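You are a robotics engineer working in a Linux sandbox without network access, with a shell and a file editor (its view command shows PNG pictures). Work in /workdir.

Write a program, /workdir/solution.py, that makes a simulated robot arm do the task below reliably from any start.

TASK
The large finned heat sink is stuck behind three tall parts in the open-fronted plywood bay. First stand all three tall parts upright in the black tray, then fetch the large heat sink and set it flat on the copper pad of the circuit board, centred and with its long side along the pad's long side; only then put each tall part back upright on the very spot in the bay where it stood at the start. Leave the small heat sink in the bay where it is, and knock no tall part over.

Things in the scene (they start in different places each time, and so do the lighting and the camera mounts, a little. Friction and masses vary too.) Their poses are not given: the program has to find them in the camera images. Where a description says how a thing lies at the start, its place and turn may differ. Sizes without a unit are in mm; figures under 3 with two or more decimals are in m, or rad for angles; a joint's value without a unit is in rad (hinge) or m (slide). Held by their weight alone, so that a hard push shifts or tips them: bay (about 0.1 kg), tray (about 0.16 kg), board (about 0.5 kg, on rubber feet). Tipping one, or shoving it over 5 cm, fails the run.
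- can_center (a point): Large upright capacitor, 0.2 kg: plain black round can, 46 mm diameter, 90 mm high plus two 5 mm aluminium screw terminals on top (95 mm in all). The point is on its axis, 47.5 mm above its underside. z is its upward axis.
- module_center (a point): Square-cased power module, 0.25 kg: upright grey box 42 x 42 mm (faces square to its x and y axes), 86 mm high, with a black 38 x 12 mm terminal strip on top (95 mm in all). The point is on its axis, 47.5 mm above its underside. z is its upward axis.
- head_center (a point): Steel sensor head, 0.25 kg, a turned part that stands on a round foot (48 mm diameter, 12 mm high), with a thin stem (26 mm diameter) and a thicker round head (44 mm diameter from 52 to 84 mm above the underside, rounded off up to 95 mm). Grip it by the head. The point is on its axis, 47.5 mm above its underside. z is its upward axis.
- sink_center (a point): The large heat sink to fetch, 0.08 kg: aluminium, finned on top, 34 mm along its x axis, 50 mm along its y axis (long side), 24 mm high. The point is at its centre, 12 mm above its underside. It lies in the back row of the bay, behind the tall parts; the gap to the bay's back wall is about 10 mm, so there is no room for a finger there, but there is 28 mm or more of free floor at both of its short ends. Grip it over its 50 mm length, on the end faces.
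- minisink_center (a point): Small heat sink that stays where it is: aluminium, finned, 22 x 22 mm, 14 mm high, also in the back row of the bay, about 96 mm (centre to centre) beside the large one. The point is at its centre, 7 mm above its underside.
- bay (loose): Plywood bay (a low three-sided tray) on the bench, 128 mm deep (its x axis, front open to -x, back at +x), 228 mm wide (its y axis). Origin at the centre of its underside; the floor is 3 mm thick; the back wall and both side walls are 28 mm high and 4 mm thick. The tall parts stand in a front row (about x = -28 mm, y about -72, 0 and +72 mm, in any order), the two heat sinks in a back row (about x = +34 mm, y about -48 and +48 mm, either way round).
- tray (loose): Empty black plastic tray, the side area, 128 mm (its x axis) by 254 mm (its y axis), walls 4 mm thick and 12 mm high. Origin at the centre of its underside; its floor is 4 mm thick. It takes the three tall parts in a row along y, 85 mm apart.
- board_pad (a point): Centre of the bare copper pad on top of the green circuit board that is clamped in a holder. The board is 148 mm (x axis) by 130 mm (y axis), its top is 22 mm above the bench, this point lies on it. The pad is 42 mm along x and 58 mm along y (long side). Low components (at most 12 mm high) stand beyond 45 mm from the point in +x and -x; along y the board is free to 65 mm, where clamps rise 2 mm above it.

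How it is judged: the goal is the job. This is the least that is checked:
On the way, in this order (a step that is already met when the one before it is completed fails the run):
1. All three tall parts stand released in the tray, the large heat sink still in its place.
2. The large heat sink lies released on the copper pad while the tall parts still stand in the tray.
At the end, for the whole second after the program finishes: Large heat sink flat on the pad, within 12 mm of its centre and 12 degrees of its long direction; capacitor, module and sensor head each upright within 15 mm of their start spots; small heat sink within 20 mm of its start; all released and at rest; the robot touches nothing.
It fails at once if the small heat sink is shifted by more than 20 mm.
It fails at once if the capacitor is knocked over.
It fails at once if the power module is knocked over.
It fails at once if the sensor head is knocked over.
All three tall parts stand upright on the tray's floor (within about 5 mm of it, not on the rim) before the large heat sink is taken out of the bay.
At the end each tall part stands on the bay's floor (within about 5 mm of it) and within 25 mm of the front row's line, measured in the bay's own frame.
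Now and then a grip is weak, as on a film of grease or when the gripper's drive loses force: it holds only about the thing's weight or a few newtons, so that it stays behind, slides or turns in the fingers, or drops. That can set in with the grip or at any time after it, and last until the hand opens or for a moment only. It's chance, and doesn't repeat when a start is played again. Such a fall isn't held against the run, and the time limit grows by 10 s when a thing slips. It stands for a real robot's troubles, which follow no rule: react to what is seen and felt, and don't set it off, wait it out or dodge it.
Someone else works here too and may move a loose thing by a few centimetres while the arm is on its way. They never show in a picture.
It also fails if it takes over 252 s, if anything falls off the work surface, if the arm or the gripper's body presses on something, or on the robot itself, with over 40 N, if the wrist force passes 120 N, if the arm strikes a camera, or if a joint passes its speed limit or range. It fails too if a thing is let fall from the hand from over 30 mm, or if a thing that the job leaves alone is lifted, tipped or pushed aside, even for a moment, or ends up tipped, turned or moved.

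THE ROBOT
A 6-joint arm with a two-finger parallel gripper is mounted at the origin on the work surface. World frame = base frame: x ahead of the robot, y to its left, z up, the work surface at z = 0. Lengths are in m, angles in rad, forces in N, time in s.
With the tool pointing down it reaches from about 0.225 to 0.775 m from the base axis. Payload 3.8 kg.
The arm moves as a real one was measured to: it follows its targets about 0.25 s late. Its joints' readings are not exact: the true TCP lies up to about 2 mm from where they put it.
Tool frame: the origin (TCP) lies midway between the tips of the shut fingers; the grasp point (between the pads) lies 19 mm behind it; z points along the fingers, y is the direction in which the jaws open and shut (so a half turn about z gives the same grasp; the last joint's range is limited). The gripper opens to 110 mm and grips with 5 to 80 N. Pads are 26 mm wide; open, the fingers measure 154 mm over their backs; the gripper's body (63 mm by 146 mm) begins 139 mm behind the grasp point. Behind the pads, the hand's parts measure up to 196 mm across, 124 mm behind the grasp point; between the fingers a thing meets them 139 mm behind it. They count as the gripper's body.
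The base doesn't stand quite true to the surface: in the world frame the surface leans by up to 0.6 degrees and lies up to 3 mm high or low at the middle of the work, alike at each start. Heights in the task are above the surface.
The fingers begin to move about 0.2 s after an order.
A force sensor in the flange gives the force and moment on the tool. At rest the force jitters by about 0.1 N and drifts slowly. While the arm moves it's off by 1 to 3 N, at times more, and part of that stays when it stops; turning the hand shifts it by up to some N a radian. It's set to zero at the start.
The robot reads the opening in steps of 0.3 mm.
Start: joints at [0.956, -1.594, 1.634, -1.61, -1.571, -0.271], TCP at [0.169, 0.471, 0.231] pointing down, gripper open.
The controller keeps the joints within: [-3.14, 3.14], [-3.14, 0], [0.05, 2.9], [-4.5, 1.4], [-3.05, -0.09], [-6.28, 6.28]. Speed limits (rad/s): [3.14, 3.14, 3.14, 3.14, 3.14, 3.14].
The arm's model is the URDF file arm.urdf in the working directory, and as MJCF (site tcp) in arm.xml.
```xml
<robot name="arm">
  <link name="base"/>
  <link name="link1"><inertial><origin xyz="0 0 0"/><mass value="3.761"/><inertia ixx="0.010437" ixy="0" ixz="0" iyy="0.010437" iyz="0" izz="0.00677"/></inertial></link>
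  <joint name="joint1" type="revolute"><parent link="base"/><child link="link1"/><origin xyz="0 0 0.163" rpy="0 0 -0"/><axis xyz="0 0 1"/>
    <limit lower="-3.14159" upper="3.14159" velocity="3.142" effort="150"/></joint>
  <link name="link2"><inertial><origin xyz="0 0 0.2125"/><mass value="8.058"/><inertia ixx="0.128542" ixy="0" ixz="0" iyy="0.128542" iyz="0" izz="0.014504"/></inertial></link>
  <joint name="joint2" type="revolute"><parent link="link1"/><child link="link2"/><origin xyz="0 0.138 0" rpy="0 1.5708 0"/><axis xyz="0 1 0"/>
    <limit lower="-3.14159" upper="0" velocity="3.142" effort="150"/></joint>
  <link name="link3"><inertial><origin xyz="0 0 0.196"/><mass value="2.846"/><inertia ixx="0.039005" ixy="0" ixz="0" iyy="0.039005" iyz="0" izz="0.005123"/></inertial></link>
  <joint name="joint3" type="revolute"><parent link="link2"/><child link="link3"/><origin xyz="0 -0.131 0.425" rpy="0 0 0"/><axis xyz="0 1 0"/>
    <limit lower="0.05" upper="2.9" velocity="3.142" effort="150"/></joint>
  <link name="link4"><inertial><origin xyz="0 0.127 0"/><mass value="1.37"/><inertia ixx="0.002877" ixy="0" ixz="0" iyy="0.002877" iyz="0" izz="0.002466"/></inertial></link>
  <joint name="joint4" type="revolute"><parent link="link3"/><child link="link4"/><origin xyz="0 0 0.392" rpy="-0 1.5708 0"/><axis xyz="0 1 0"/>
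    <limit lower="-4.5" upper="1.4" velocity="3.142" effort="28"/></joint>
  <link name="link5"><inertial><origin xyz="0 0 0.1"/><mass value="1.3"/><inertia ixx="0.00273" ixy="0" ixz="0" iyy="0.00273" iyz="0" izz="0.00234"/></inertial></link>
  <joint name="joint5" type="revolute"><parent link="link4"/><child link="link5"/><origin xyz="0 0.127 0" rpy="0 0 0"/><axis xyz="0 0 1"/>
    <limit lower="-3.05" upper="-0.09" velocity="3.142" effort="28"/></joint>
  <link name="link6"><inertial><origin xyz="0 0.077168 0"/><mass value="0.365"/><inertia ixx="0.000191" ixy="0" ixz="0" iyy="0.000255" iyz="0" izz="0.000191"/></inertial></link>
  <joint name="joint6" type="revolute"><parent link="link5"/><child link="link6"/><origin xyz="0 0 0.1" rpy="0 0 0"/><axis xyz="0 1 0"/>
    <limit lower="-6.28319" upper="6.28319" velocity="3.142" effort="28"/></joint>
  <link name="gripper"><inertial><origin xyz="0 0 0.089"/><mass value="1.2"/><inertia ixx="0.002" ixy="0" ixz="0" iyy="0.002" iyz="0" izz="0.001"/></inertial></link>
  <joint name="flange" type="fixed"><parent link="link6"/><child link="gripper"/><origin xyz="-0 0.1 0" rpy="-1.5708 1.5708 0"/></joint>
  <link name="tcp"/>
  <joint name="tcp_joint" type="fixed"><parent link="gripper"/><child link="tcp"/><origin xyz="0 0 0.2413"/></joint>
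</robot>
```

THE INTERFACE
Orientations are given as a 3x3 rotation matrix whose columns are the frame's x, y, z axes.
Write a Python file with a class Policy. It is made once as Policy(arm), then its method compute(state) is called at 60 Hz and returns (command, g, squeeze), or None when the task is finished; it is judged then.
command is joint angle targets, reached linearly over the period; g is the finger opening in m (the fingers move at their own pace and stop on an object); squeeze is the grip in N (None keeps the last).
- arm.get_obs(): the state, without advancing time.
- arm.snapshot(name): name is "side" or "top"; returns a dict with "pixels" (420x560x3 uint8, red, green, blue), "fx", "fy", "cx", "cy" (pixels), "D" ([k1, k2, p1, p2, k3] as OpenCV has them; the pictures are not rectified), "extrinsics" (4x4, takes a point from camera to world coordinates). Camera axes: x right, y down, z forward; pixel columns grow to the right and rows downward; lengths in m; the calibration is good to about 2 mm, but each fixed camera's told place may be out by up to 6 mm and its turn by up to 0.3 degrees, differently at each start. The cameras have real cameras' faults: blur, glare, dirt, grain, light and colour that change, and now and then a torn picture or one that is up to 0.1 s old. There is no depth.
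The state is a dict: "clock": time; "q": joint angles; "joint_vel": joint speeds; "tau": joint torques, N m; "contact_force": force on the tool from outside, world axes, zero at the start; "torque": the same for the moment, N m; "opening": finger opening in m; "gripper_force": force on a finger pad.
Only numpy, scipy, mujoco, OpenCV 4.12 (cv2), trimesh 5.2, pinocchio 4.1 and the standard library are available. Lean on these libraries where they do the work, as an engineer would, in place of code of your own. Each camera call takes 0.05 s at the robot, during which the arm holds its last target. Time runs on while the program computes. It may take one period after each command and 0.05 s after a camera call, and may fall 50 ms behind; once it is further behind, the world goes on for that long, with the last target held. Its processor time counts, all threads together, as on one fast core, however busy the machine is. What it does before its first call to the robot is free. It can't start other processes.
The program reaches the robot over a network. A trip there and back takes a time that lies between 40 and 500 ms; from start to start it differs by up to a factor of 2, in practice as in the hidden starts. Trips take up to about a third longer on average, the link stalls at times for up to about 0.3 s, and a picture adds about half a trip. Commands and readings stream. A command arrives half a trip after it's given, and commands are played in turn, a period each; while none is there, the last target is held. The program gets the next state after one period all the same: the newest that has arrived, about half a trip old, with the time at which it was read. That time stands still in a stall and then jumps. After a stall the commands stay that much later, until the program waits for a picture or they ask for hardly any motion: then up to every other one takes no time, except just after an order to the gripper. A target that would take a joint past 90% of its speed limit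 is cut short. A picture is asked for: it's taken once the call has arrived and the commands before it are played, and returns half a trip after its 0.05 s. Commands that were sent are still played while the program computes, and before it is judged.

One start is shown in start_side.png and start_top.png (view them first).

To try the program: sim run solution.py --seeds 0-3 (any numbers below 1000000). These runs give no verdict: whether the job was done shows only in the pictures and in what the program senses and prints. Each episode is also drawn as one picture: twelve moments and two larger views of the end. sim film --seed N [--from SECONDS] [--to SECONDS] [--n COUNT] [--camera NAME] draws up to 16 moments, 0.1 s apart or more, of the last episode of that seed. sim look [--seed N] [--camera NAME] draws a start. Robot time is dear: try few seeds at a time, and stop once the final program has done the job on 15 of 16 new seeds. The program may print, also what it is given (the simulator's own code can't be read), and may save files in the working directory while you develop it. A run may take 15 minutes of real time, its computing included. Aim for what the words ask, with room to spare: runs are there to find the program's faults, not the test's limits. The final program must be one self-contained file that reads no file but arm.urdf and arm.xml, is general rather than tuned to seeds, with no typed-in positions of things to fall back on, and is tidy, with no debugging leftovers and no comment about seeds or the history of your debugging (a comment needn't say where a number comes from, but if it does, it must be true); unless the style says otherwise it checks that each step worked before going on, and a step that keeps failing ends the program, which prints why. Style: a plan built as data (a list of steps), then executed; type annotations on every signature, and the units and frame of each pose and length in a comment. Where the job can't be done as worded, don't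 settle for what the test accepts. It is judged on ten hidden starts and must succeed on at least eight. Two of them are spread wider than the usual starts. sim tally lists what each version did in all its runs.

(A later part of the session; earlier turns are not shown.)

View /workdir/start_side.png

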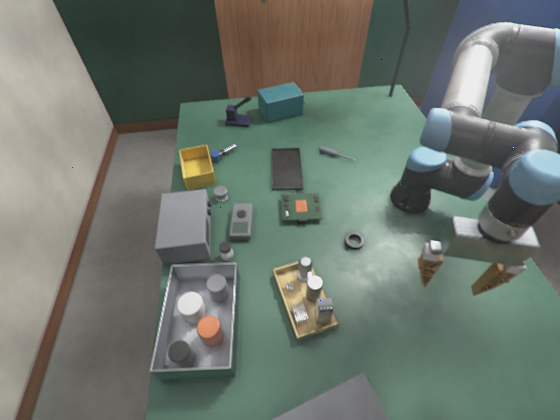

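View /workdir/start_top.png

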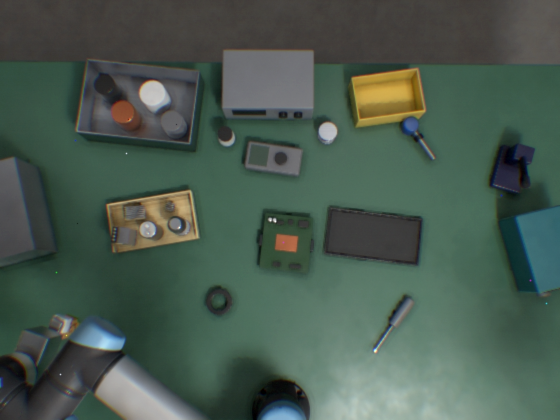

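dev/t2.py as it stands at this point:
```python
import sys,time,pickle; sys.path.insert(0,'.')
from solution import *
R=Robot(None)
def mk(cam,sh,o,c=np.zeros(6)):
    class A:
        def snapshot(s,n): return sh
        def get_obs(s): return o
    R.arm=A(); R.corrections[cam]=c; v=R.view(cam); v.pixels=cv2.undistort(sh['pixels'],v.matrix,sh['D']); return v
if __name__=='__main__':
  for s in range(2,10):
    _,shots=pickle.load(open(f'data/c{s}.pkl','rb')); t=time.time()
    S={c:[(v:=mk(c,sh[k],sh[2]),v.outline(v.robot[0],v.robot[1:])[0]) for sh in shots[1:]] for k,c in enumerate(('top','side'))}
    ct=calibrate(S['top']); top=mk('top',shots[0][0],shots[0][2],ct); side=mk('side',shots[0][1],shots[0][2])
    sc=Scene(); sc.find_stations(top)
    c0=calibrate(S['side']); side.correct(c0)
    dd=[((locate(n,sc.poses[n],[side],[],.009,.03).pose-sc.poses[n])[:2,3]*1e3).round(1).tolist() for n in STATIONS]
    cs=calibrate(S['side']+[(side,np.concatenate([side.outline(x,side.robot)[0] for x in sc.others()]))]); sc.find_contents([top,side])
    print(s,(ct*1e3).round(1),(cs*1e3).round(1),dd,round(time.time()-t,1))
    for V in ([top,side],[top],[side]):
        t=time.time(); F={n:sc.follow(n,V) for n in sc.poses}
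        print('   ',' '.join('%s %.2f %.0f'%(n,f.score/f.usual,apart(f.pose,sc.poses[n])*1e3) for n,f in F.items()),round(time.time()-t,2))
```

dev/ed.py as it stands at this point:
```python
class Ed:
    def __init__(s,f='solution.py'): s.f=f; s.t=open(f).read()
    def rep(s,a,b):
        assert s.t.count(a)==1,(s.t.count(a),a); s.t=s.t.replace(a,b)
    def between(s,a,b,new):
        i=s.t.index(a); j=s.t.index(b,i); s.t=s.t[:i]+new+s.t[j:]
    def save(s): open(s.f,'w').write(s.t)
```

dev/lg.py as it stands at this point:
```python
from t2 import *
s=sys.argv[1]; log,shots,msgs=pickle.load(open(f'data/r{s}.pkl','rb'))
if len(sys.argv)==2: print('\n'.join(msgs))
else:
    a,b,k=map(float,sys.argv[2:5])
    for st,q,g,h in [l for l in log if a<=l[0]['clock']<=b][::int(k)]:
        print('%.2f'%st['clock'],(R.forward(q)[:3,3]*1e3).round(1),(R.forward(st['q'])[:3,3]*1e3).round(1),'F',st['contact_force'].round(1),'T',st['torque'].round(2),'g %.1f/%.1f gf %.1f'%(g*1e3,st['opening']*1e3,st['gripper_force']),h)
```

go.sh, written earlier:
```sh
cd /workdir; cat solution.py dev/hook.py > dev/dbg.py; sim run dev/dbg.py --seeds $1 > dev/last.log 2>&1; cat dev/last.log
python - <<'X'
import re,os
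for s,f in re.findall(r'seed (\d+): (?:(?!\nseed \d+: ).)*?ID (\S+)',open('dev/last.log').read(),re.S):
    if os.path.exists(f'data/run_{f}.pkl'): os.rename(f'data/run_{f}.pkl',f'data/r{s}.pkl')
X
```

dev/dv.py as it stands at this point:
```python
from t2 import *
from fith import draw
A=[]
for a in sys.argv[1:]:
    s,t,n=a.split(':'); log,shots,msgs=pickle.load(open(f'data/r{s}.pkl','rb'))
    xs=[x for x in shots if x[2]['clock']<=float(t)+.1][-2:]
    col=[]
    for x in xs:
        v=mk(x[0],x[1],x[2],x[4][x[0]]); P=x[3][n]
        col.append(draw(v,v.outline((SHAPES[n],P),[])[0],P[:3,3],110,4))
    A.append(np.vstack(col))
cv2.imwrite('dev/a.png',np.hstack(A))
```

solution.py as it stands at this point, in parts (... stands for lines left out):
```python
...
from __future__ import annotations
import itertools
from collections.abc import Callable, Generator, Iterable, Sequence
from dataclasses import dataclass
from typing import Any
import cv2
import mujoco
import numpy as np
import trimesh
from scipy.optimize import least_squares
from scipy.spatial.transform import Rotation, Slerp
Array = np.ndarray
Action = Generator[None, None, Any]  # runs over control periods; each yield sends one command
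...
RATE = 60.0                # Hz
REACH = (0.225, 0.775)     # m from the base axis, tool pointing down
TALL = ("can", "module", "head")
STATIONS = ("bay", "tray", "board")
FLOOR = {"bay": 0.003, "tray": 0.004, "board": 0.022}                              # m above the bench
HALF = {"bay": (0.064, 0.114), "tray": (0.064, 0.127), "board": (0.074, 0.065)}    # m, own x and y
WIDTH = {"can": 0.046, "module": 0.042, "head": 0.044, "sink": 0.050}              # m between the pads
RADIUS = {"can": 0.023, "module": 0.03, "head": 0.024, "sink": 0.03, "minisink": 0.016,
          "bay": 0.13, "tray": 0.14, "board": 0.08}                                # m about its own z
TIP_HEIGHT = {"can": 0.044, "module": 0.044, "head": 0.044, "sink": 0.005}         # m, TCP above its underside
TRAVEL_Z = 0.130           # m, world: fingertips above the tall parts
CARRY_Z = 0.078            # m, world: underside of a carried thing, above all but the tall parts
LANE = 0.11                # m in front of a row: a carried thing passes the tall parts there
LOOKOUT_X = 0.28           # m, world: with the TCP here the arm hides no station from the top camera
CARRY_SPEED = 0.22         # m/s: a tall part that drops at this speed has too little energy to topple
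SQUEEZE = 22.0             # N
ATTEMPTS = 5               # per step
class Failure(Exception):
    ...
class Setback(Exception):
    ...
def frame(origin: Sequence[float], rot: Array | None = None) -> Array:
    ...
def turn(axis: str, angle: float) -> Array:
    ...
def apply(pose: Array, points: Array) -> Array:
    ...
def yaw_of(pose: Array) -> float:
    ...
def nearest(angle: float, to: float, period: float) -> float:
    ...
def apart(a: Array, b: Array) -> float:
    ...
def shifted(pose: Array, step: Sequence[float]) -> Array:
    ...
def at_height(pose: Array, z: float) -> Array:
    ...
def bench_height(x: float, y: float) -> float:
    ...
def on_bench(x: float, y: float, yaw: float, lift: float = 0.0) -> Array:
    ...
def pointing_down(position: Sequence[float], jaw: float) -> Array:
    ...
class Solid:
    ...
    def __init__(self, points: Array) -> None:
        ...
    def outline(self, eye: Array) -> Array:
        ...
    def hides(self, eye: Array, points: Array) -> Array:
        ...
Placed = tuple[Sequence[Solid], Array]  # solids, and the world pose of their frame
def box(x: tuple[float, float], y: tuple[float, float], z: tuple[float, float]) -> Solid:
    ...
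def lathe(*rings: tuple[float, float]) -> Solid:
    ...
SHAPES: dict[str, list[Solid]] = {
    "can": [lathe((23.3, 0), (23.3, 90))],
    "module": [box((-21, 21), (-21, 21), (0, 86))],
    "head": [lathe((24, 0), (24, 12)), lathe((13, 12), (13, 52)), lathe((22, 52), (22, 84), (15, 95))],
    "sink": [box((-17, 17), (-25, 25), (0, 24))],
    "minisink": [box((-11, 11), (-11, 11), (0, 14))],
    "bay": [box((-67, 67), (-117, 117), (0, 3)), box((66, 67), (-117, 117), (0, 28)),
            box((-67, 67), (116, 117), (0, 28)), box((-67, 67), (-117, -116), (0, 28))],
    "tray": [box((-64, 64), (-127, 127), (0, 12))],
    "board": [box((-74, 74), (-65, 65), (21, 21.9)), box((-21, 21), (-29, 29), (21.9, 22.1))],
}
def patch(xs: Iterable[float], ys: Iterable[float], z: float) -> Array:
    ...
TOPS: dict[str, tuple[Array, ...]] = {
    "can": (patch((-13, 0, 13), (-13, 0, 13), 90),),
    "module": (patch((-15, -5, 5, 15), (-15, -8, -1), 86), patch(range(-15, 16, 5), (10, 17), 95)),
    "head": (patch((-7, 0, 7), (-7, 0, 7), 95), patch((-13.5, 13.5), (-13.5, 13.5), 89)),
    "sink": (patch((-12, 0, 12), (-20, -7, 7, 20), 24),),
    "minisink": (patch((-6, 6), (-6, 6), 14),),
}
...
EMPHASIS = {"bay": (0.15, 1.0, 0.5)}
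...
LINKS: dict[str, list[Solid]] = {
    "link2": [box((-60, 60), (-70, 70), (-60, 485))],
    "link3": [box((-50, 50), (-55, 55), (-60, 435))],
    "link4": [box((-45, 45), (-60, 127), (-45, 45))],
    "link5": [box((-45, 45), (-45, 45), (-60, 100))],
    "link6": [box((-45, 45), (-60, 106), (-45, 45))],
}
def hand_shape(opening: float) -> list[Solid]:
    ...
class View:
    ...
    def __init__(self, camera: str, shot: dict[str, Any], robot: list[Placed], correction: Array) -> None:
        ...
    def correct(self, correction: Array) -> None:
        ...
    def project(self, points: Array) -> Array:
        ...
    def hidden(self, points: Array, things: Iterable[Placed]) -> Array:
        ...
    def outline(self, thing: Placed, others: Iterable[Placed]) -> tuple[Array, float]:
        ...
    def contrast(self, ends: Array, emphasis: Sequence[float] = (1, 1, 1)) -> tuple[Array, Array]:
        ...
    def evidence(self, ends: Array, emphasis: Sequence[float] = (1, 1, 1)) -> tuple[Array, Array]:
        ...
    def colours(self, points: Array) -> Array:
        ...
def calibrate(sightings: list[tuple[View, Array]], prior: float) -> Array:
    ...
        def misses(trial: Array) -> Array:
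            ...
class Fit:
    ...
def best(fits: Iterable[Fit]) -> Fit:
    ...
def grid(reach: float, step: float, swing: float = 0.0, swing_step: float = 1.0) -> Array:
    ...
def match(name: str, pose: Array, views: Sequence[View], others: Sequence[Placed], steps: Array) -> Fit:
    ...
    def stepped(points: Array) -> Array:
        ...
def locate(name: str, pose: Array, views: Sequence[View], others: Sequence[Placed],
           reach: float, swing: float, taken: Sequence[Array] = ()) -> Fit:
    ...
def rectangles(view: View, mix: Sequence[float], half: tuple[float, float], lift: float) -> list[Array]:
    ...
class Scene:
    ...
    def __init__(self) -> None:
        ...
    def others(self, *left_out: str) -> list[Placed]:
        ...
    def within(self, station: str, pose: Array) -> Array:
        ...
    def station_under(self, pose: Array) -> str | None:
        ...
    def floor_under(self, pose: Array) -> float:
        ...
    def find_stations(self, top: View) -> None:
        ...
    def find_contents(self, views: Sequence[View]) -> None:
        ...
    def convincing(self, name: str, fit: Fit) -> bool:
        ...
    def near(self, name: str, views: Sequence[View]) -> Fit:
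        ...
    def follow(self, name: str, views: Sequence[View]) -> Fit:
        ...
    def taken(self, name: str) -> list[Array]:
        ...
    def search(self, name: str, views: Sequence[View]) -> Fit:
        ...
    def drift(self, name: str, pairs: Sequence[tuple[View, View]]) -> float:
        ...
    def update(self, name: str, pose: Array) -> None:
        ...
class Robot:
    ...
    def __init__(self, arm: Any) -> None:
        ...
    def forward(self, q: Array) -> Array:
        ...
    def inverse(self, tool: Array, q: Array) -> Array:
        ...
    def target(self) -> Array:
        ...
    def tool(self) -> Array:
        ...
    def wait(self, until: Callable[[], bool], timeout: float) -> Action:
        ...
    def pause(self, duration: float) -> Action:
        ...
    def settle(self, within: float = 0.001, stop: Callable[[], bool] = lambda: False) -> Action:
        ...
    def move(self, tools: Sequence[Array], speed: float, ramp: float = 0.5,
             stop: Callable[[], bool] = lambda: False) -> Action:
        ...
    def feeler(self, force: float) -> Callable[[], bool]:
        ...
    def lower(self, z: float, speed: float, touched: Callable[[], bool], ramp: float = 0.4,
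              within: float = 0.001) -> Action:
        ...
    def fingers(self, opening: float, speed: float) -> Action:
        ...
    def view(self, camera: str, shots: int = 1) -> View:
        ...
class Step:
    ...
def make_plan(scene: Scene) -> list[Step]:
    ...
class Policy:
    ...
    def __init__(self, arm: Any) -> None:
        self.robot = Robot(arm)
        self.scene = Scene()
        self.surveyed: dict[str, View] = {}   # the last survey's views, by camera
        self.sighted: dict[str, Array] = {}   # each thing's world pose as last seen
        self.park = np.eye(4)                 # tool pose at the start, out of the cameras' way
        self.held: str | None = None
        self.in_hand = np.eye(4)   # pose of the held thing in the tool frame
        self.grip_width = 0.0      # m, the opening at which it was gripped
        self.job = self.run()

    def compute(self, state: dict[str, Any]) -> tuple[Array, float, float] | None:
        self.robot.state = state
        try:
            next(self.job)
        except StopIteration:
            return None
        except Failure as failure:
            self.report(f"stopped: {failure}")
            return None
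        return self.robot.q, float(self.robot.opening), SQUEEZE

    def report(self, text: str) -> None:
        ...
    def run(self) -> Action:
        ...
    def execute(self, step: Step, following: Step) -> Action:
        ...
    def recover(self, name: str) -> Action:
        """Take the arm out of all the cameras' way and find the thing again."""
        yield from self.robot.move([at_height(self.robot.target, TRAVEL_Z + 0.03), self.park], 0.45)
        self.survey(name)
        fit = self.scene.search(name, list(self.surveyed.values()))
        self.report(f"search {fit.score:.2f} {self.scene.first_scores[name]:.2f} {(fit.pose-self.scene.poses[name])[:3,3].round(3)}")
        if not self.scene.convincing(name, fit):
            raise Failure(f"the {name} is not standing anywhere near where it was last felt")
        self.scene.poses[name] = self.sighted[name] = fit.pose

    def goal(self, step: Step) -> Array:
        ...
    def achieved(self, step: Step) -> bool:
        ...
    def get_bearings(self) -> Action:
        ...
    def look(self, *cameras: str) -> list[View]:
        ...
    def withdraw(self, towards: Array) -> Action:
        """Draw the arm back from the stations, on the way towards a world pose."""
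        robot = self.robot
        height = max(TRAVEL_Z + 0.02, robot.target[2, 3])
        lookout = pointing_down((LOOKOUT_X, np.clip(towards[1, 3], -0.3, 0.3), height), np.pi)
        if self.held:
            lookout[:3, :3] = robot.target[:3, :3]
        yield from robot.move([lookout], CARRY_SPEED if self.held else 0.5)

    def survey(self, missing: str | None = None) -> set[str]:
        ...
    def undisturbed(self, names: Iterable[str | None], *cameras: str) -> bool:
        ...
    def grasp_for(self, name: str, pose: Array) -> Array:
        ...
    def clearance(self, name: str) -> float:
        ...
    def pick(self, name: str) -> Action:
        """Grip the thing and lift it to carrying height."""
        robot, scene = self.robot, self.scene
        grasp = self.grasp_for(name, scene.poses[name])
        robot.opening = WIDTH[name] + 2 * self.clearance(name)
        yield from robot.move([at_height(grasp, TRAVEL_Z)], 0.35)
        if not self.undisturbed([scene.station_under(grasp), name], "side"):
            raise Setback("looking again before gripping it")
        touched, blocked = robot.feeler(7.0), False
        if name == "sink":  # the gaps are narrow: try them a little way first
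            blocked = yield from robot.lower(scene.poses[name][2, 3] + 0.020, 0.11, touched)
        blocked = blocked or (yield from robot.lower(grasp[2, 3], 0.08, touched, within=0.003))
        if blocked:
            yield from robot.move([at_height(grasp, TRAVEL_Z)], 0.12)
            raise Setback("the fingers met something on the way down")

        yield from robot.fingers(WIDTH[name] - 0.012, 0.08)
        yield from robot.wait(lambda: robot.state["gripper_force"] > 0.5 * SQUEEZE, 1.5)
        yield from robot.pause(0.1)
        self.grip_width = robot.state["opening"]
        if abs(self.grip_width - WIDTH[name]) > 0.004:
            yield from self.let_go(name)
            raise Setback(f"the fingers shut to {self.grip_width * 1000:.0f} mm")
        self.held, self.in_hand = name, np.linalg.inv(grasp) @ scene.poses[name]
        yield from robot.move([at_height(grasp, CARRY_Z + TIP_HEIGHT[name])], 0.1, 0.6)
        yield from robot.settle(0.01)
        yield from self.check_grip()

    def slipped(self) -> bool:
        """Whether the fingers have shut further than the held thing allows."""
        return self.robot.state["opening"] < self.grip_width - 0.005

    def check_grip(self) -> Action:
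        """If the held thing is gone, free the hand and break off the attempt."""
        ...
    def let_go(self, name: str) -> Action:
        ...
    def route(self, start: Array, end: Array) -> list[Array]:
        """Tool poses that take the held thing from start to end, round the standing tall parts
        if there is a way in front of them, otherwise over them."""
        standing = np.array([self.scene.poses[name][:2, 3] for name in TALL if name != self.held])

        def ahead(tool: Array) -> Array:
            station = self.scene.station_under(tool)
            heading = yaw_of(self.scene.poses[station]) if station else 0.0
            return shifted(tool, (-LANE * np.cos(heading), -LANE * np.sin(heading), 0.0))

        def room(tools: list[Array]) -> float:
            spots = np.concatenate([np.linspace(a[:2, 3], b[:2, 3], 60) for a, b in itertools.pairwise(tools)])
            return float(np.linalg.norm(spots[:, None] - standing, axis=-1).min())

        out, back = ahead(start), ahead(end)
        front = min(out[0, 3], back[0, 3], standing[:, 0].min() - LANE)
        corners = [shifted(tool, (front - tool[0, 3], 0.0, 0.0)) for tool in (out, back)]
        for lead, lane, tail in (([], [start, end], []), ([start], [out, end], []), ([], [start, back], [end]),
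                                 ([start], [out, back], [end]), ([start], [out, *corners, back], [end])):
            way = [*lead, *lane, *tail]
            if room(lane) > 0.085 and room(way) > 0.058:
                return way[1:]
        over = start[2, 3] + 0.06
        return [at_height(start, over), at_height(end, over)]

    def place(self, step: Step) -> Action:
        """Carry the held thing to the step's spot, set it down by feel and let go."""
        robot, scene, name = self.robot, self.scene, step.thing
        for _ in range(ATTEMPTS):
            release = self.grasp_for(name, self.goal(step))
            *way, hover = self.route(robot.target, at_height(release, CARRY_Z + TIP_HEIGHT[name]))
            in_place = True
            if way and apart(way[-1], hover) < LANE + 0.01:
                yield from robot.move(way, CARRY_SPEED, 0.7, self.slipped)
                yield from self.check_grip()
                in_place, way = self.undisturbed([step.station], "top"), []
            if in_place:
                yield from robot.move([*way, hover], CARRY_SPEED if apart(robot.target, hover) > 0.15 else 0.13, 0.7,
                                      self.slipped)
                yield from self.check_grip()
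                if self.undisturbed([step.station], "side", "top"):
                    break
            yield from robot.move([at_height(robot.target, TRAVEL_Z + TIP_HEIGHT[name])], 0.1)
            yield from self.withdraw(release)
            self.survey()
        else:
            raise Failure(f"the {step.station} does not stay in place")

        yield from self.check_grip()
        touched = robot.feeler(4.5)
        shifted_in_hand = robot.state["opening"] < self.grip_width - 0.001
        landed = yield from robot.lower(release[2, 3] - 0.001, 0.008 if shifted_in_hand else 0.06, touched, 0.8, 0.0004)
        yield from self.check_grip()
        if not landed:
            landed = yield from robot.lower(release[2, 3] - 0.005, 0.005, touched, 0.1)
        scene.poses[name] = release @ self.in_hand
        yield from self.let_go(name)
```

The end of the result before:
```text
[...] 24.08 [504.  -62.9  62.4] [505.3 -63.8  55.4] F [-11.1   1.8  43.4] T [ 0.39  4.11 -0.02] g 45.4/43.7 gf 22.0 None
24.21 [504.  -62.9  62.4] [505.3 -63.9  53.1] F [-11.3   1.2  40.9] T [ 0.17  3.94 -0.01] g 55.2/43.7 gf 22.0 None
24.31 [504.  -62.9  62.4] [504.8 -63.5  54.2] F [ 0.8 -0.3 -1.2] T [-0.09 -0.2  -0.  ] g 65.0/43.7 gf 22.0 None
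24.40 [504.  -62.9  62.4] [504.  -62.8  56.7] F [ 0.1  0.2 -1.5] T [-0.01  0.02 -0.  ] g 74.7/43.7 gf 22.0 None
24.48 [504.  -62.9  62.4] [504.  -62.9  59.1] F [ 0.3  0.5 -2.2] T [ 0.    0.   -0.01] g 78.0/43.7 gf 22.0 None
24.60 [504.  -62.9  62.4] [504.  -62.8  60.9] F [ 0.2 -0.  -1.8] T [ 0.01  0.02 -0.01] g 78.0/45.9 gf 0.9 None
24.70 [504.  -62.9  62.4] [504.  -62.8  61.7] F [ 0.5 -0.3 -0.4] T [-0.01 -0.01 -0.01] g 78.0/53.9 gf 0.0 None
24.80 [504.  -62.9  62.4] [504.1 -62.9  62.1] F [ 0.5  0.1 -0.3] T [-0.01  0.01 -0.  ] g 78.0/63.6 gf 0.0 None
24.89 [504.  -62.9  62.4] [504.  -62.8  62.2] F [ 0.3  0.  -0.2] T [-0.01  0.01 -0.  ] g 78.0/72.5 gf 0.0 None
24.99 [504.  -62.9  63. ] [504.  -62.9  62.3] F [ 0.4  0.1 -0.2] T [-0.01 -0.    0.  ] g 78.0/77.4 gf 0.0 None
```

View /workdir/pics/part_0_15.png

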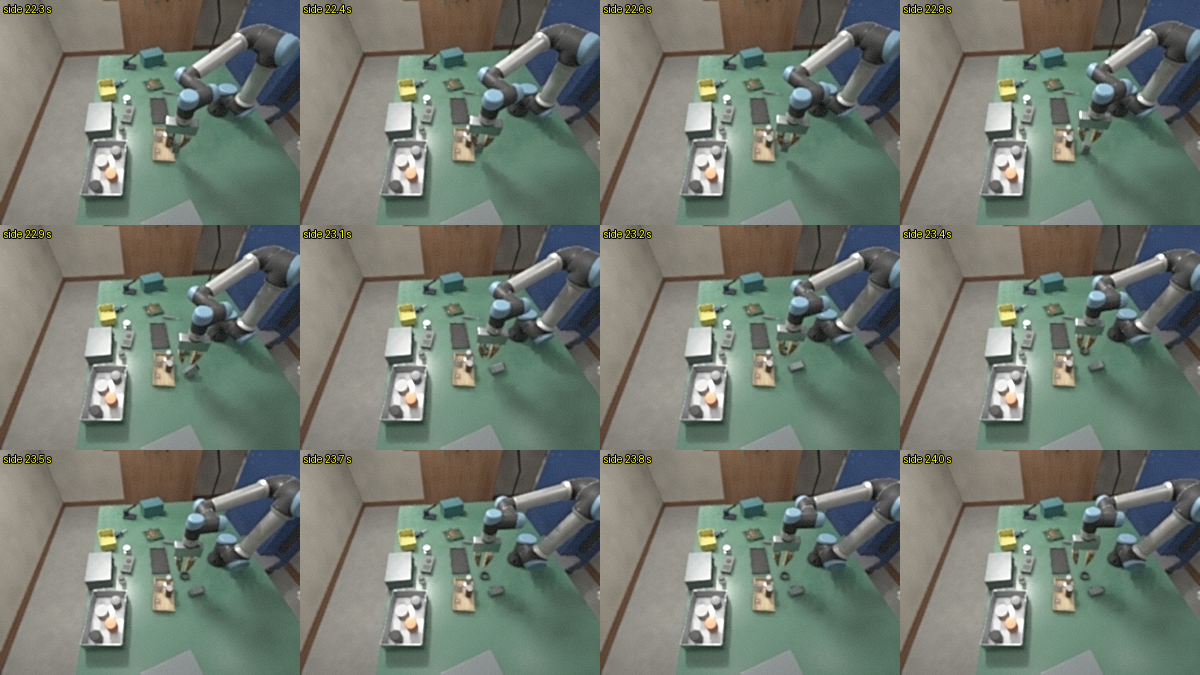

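```bash
cd /workdir; cat > dev/t8.py <<'E'
from t2 import *
for s,t in ((2,9.1),(3,4.9),(8,11.7),(9,7.3),(13,8.3)):
    log,shots,msgs=pickle.load(open(f'data/r{s}.pkl','rb')); P=next(x[3] for x in shots if x[3])['tray'][:3,3]
    T=np.array([l[0]['clock'] for l in log]); d=np.array([R.forward(l[0]['q'])[:3,3]-P for l in log]); i=np.argmin(abs(T-t))
    print(s,T[i],d[i].round(3),np.linalg.norm(d[i]).round(3),'min before',np.linalg.norm(d[T<t-.5],axis=1).min().round(3))
n=0;bad=[]
for s in range(2,16):
    log,shots,msgs=pickle.load(open(f'data/r{s}.pkl','rb'))
    for cam,sl in (('top',np.s_[50:150,:]),('side',np.s_[100:400,130:240])):
        I=[cv2.GaussianBlur(x[1]['pixels'][...,1].astype(np.float32),(0,0),1) for x in shots if x[0]==cam]; M=np.median(I,0).astype(np.float32)
        for k,im in enumerate(I):
            n+=1; sh=[]
            for r in range(60,380,40):
                c=(slice(r,r+40),slice(10,550)) if cam=='top' else (slice(r,r+40),slice(10,250))
                res=cv2.matchTemplate(cv2.Sobel(im,-1,1,0)[r:r+40,:c[1].stop+10],cv2.Sobel(M,-1,1,0)[c],cv2.TM_CCOEFF_NORMED)[0]; sh.append(int(res.argmax()-10) if res.max()>.6 else 0)
            if any(sh): bad.append((s,cam,k,sh))
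print(n,bad)
E
python dev/t8.py
```

```text
2 9.0917 [0.007 0.122 0.159] 0.201 min before 0.322
3 4.9 [0.012 0.263 0.158] 0.307 min before 0.363
8 11.6667 [ 0.006 -0.118  0.159] 0.198 min before 0.206
9 7.2917 [0.001 0.095 0.159] 0.185 min before 0.302
13 8.3083 [0.087 0.222 0.16 ] 0.287 min before 0.425
629 [(14, 'top', 28, [0, 0, 0, 0, -1, 0, 0, 0]), (14, 'top', 29, [0, 0, 0, 0, -1, 0, 0, 0]), (14, 'top', 30, [0, 0, 0, 0, -1, 0, 0, 0]), (14, 'top', 31, [0, 0, 0, 0, -1, 0, 0, 0]), (14, 'top', 32, [0, 0, 0, 0, -1, 0, 0, 0])]
```

```bash
cd /workdir; python - <<'E'
import sys; sys.path.insert(0,'dev')
from ed import Ed
e=Ed(); rep,between=e.rep,e.between
between('TRAVEL_Z = ','SQUEEZE = ','''# m, a held thing's underside above its spot, low enough that it cannot slide out below the fingertips
HOVER = {"can": 0.044, "module": 0.044, "head": 0.044, "sink": 0.015}
TRAVEL_Z = 0.130           # m, world: fingertips above the tall parts
CARRY_Z = 0.062            # m, world: a carried thing's underside; low, so that a fall is short
CARRY_SPEED = 0.22         # m/s
LANE = 0.11                # m in front of a row: a carried thing passes the tall parts there
''')
rep('''        lookout = pointing_down((LOOKOUT_X, np''','''        front = min(self.scene.poses[station][0, 3] for station in STATIONS)
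        x = np.clip(front - 0.21, REACH[0] + 0.015, 0.28)  # m, world: the arm then hides no station from above
        lookout = pointing_down((x, np''')
rep('CARRY_SPEED if self.held else 0.5)','CARRY_SPEED if self.held else 0.44)')
rep('''        self.report(f"search {fit.score:.2f} {self.scene.first_scores[name]:.2f} {(fit.pose-self.scene.poses[name])[:3,3].round(3)}")
''','')
rep('''        self.robot.state = state
''','''        self.robot.state = state
        if self.held and state["gripper_force"] < 0.6 * SQUEEZE:
            self.weakened = True
''')
rep('''        self.job = self.run()''','''        self.weakened = False                 # whether this grip's force has sagged at any time
        self.job = self.run()''')
rep("self.in_hand = np.eye(4)   #","self.in_hand = np.eye(4)              #"); rep("self.grip_width = 0.0      #","self.grip_width = 0.0                 #")
between('        self.held, self.in_hand = name','    def slipped','''        self.held, self.in_hand, self.weakened = name, np.linalg.inv(grasp) @ scene.poses[name], False
        yield from robot.move([at_height(grasp, CARRY_Z + TIP_HEIGHT[name])], 0.1, 0.5)
        yield from robot.settle(0.003)
        yield from self.check_grip()
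        if self.weakened:
            yield from robot.lower(grasp[2, 3] + HOVER[name], 0.03, robot.feeler(4.5))
            yield from self.set_down(name, grasp)
            raise Setback("the grip was weak, so it was put back")

''')
rep('''            if room(lane) > 0.085 and room(way) > 0.058:''','''            reachable = all(np.hypot(*tool[:2, 3]) > REACH[0] for tool in way[1:-1])
            if reachable and room(lane) > 0.085 and room(way) > 0.058:''')
rep('''        over = start[2, 3] + 0.06
        return [at_height(start, over), at_height(end, over)]''','''        over = TRAVEL_Z + TIP_HEIGHT[self.held]
        return [at_height(start, over), at_height(end, over), end]''')
i=e.t.index('    def place(')
e.t=e.t[:i]+'''    def carry(self, tools: list[Array]) -> Action:
        """Take the held thing through tool poses, watching the grip."""
        far = apart(self.robot.target, tools[-1]) > 0.15
        yield from self.robot.move(tools, CARRY_SPEED if far else 0.13, 0.7, self.slipped)
        yield from self.check_grip()

    def approach(self, step: Step, release: Array) -> Action:
        """Carry the held thing to just above the tool pose of its release. Returns False if the
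        station is seen to have moved, before entering a row of tall parts or on arrival."""
        name = step.thing
        *way, above = self.route(self.robot.target, at_height(release, CARRY_Z + TIP_HEIGHT[name]))
        if way and abs(apart(way[-1], above) - LANE) < 0.001:
            yield from self.carry(way)
            way = []
            if not self.undisturbed([step.station], "top"):
                return False
        yield from self.carry([*way, above])
        yield from self.carry([at_height(release, release[2, 3] + HOVER[name])])
        return self.undisturbed([step.station], "side", "top")

    def place(self, step: Step) -> Action:
        """Bring the held thing to the step's spot and leave it there."""
        robot, name = self.robot, step.thing
        for _ in range(ATTEMPTS):
            release = self.grasp_for(name, self.goal(step))
            if (yield from self.approach(step, release)):
                yield from self.set_down(name, release)
                return
            yield from self.carry([at_height(robot.target, TRAVEL_Z + TIP_HEIGHT[name])])
            yield from self.withdraw(release)
            self.survey()
        raise Failure(f"the {step.station} does not stay in place")

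    def set_down(self, name: str, release: Array) -> Action:
        """Lower the held thing until it is felt to stand, at about the tool pose of its release, and let go."""
        robot, floor = self.robot, release[2, 3]
        yield from self.check_grip()
        touched = robot.feeler(4.5)
        sound = not self.weakened and robot.state["opening"] > self.grip_width - 0.001
        landed = yield from robot.lower(floor - 0.001, 0.05 if sound else 0.012, touched, 0.7, 0.0004)
        early = robot.target[2, 3] > floor + 0.004
        if landed and early:  # it hung low and was pushed up in the fingers: find the floor again, slowly
            yield from robot.pause(0.8)
        if early or not landed:
            landed = yield from robot.lower(floor - 0.006, 0.007, touched, 0.1)
        self.scene.poses[name] = release @ self.in_hand
        yield from self.let_go(name)
        if not landed:
            raise Setback("it was not felt to land")
'''
e.save()
E
sed -i 's/+.001,r\[2\]/+.003,r[2]/' dev/drop.py
cat > dev/late.py <<'E'

_R=Policy
class Policy(_R):
    def get_bearings(s):
        mv=s.robot.move
        def high(tools,*a,**k): return mv([at_height(t,.36) for t in tools],*a,**k)
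        s.robot.move=high
        yield from super().get_bearings()
        s.robot.move=mv
        yield from mv([pointing_down((.25,-.1,.4),np.pi),pointing_down((.25,.1,.3),np.pi)],.4)
E
bash dev/go.sh 2-3 dev/late.py;  bash dev/go.sh 12-13 dev/drop.py
```

```text
seed 2: ran (179.37 s, 3.76 s of it while the program computed)
  peaks (forces smoothed over 0.04 s; joint_speed as a share of its limit): {'wrist_N': 16.09, 'joint_speed': 0.49}; upsets: ['tray was moved 19 mm at 28.2 s']
  printed:
    ID 1799223218_28725
    [ 29.2 s] seems to have been moved: tray
    [ 46.9 s] module is on the tray, seen 2.4 mm from its spot
    [ 69.1 s] can is on the tray, seen 2.0 mm from its spot
    [ 89.7 s] head is on the tray, seen 1.8 mm from its spot
    [109.7 s] sink is on the board, seen 3.5 mm from its spot
    [130.8 s] head is on the bay, seen 1.0 mm from its spot
    [153.2 s] can is on the bay, seen 0.5 mm from its spot
    [177.5 s] module is on the bay, seen 6.8 mm from its spot
    [177.5 s] done
seed 3: ran (153.7 s, 2.7 s of it while the program computed)
  peaks (forces smoothed over 0.04 s; joint_speed as a share of its limit): {'wrist_N': 13.62, 'joint_speed': 0.53}; upsets: ['tray was moved 25 mm at 16.3 s']
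  printed:
    ID 1799223218_28724
    [ 24.7 s] seems to have been moved: tray
    [ 39.0 s] module is on the tray, seen 0.7 mm from its spot
    [ 57.1 s] head is on the tray, seen 1.1 mm from its spot
    [ 76.1 s] can is on the tray, seen 0.6 mm from its spot
    [ 97.3 s] sink is on the board, seen 2.5 mm from its spot
    [116.6 s] can is on the bay, seen 2.8 mm from its spot
    [135.1 s] head is on the bay, seen 0.5 mm from its spot
    [152.0 s] module is on the bay, seen 1.6 mm from its spot
    [152.0 s] done
seed 2 drawn, picture: /workdir/pics/film_44_2.png
seed 3 drawn, picture: /workdir/pics/film_44_3.png
2 run
seed 12: ran (70.66 s, 1.78 s of it while the program computed)
  peaks (forces smoothed over 0.04 s; joint_speed as a share of its limit): {'wrist_N': 3.59, 'joint_speed': 0.56}
  printed:
    ID 1799223457_3285
    FORCED DROP 19.8 head [0.516 0.017 0.106]
    [ 22.2 s] head: it slipped out of the fingers
    [ 33.7 s] head: the fingers shut to 32 mm
    [ 44.6 s] head: the fingers shut to 32 mm
    [ 55.6 s] head: the fingers shut to 32 mm
    [ 66.5 s] head: the fingers shut to 32 mm
    [ 69.0 s] stopped: the head could not be brought to the tray in 5 attempts
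seed 13: ran (120.52 s, 7.73 s of it while the program computed)
  peaks (forces smoothed over 0.04 s; joint_speed as a share of its limit): {'wrist_N': 10.91, 'joint_speed': 0.56}; upsets: ['tray was moved 32 mm at 8.3 s']
  printed:
    ID 1799223457_3286
    FORCED DROP 26.2 head [ 0.334 -0.479  0.106]
    [ 28.7 s] head: it slipped out of the fingers
    [ 51.0 s] head is on the tray, seen 2.2 mm from its spot
    FORCED DROP 58.5 module [ 0.45  -0.076  0.106]
    [ 61.1 s] module: it slipped out of the fingers
    [ 74.7 s] module: the fingers shut to 30 mm
    [ 87.9 s] module: the fingers shut to 30 mm
    [101.6 s] module: the fingers shut to 30 mm
    [114.9 s] module: the fingers shut to 30 mm
    [118.1 s] stopped: the module could not be brought to the tray in 5 attempts
seed 12 drawn, picture: /workdir/pics/film_46_12.png
seed 13 drawn, picture: /workdir/pics/film_46_13.png
2 run
```

```bash
cd /workdir; sed -i 's/P\[:3,3\],110,4/P[:3,3],130,3/' dev/dv.py; python dev/dv.py 12:25.5:head 12:37:head 13:32.5:head 13:65:module 13:78:module; python dev/lg.py 2 | grep module; python dev/lg.py 13 | tail -22
```

View /workdir/dev/a.png

```text
16.4 module sc 0.57 r 1.00 d [0. 0.] cpu 0.02
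18.7 DRIFT module ['side'] 0.0
46.9 module sc 0.65 r 1.15 d [1.5 2. ] cpu 0.03
69.1 module sc 0.63 r 1.11 d [2.  2.5] cpu 0.18
89.7 module sc 0.63 r 1.12 d [1.5 4. ] cpu 0.19
109.7 module sc 0.63 r 1.11 d [2.5 2.5] cpu 0.17
129.3 module sc 0.63 r 1.11 d [2. 6.] cpu 0.14
130.8 module sc 0.63 r 1.12 d [-0.5 -2. ] cpu 0.03
153.2 module sc 0.64 r 1.13 d [-0.5 -4. ] cpu 0.20
155.6 DRIFT module ['side'] 0.0
176.0 module sc 0.58 r 1.02 d [-2.  -6.5] cpu 0.20
177.5 module sc 0.58 r 1.03 d [0.5 0. ] cpu 0.03
77.8 sink sc 0.53 r 1.00 d [0. 0.] cpu 0.02
81.9 DRIFT module ['side'] 0.0
91.0 bay sc 0.72 r 1.03 d [0.5 0. ] cpu 0.04
91.0 tray sc 0.69 r 1.05 d [0. 0.] cpu 0.03
91.0 board sc 0.53 r 1.05 d [0. 0.] cpu 0.03
91.0 can sc 0.65 r 1.04 d [-0.5  0. ] cpu 0.03
91.0 head sc 0.64 r 1.03 d [2. 1.] cpu 0.04
91.0 sink sc 0.56 r 1.04 d [0. 0.] cpu 0.03
95.6 DRIFT module ['side'] 0.0
104.6 bay sc 0.71 r 1.01 d [-0.5  0. ] cpu 0.04
104.6 tray sc 0.66 r 1.02 d [0. 0.] cpu 0.02
104.6 board sc 0.51 r 1.01 d [0. 0.] cpu 0.02
104.6 can sc 0.63 r 1.02 d [-0.5  0. ] cpu 0.02
104.6 head sc 0.65 r 1.04 d [2.  0.5] cpu 0.03
104.6 sink sc 0.54 r 1.01 d [0. 0.] cpu 0.02
108.9 DRIFT module ['side'] 0.0
118.1 bay sc 0.71 r 1.01 d [0.5 0. ] cpu 0.03
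118.1 tray sc 0.67 r 1.04 d [0. 0.] cpu 0.02
118.1 board sc 0.51 r 1.02 d [0.  0.5] cpu 0.02
118.1 can sc 0.64 r 1.03 d [-0.5  0. ] cpu 0.02
118.1 head sc 0.65 r 1.05 d [2.  0.5] cpu 0.03
118.1 sink sc 0.55 r 1.03 d [0. 0.] cpu 0.02
```

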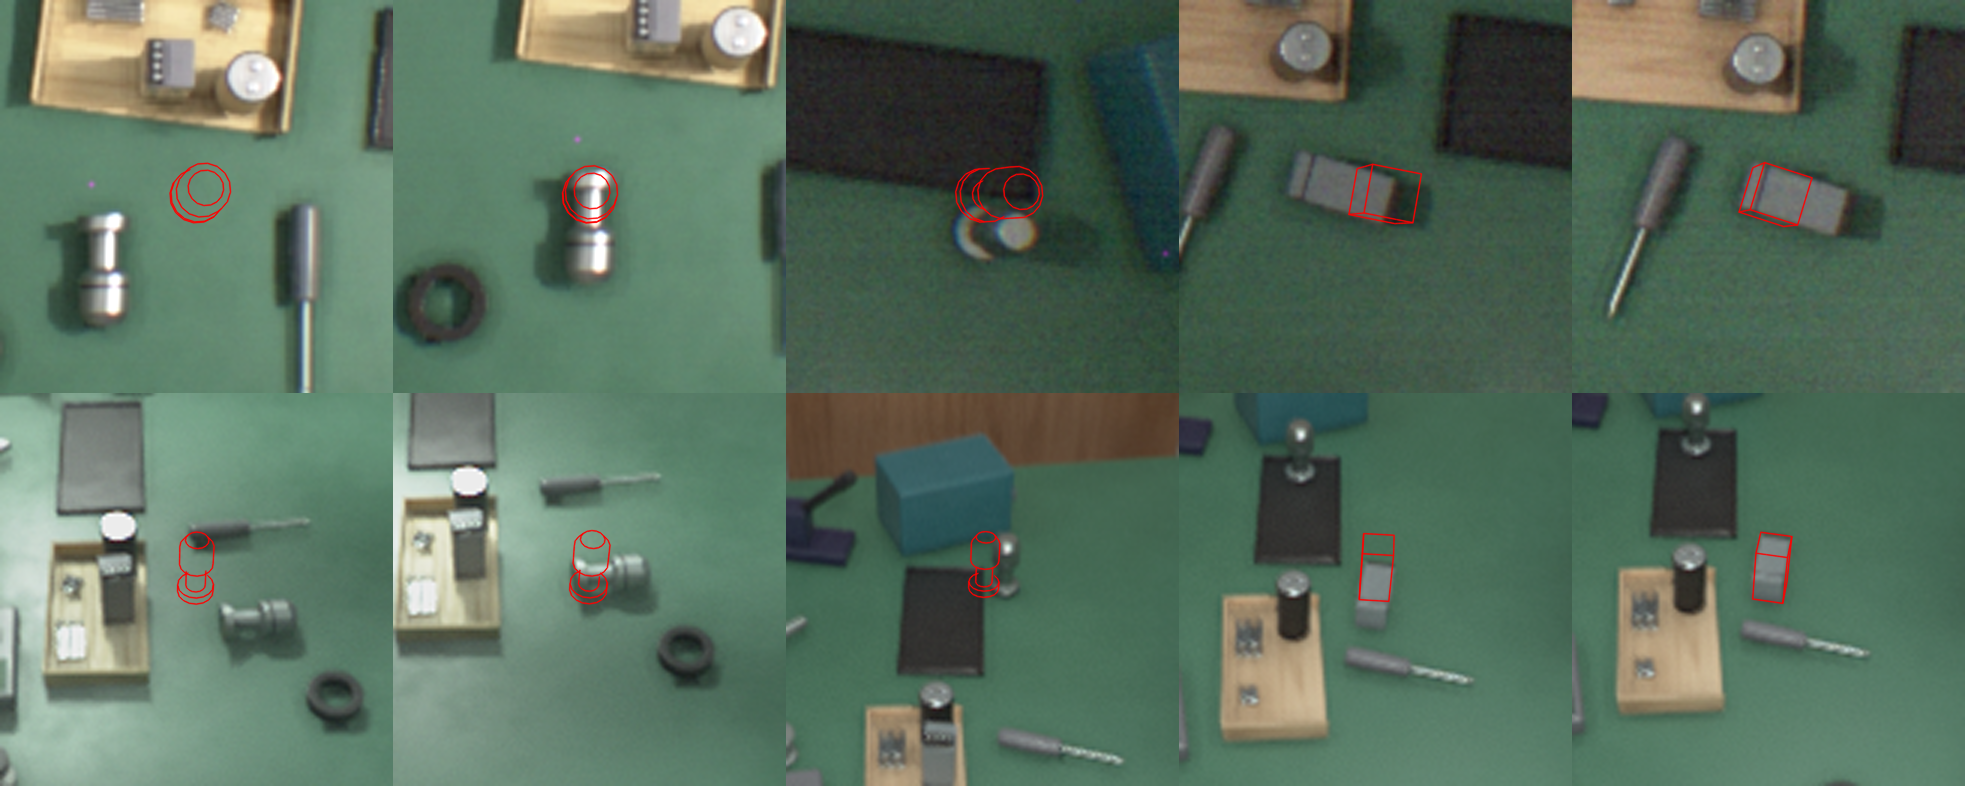

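```bash
cd /workdir; cp data/r12.pkl data/r912.pkl; cp data/r13.pkl data/r913.pkl; cp data/r14.pkl data/r914.pkl; cp data/r15.pkl data/r915.pkl; sed 's/P\[:3,3\],130,3/P[:3,3]+OFF.pop(0),50,9/; s/^A=\[\]/A=[];OFF=[np.array(x) for x in [(0,-.02,0)]*2+[(-.09,0,0)]*2+[(.03,.01,0)]*2+[(-.03,0,0)]*2]/; s/draw(v,v.outline((SHAPES\[n\],P),\[\])\[0\]/draw(v,np.zeros((0,2,3))/' dev/dv.py > dev/dv2.py; python dev/dv2.py 913:78:module 915:27.4:module 914:199.2:can 912:37:head
```

View /workdir/dev/a.png

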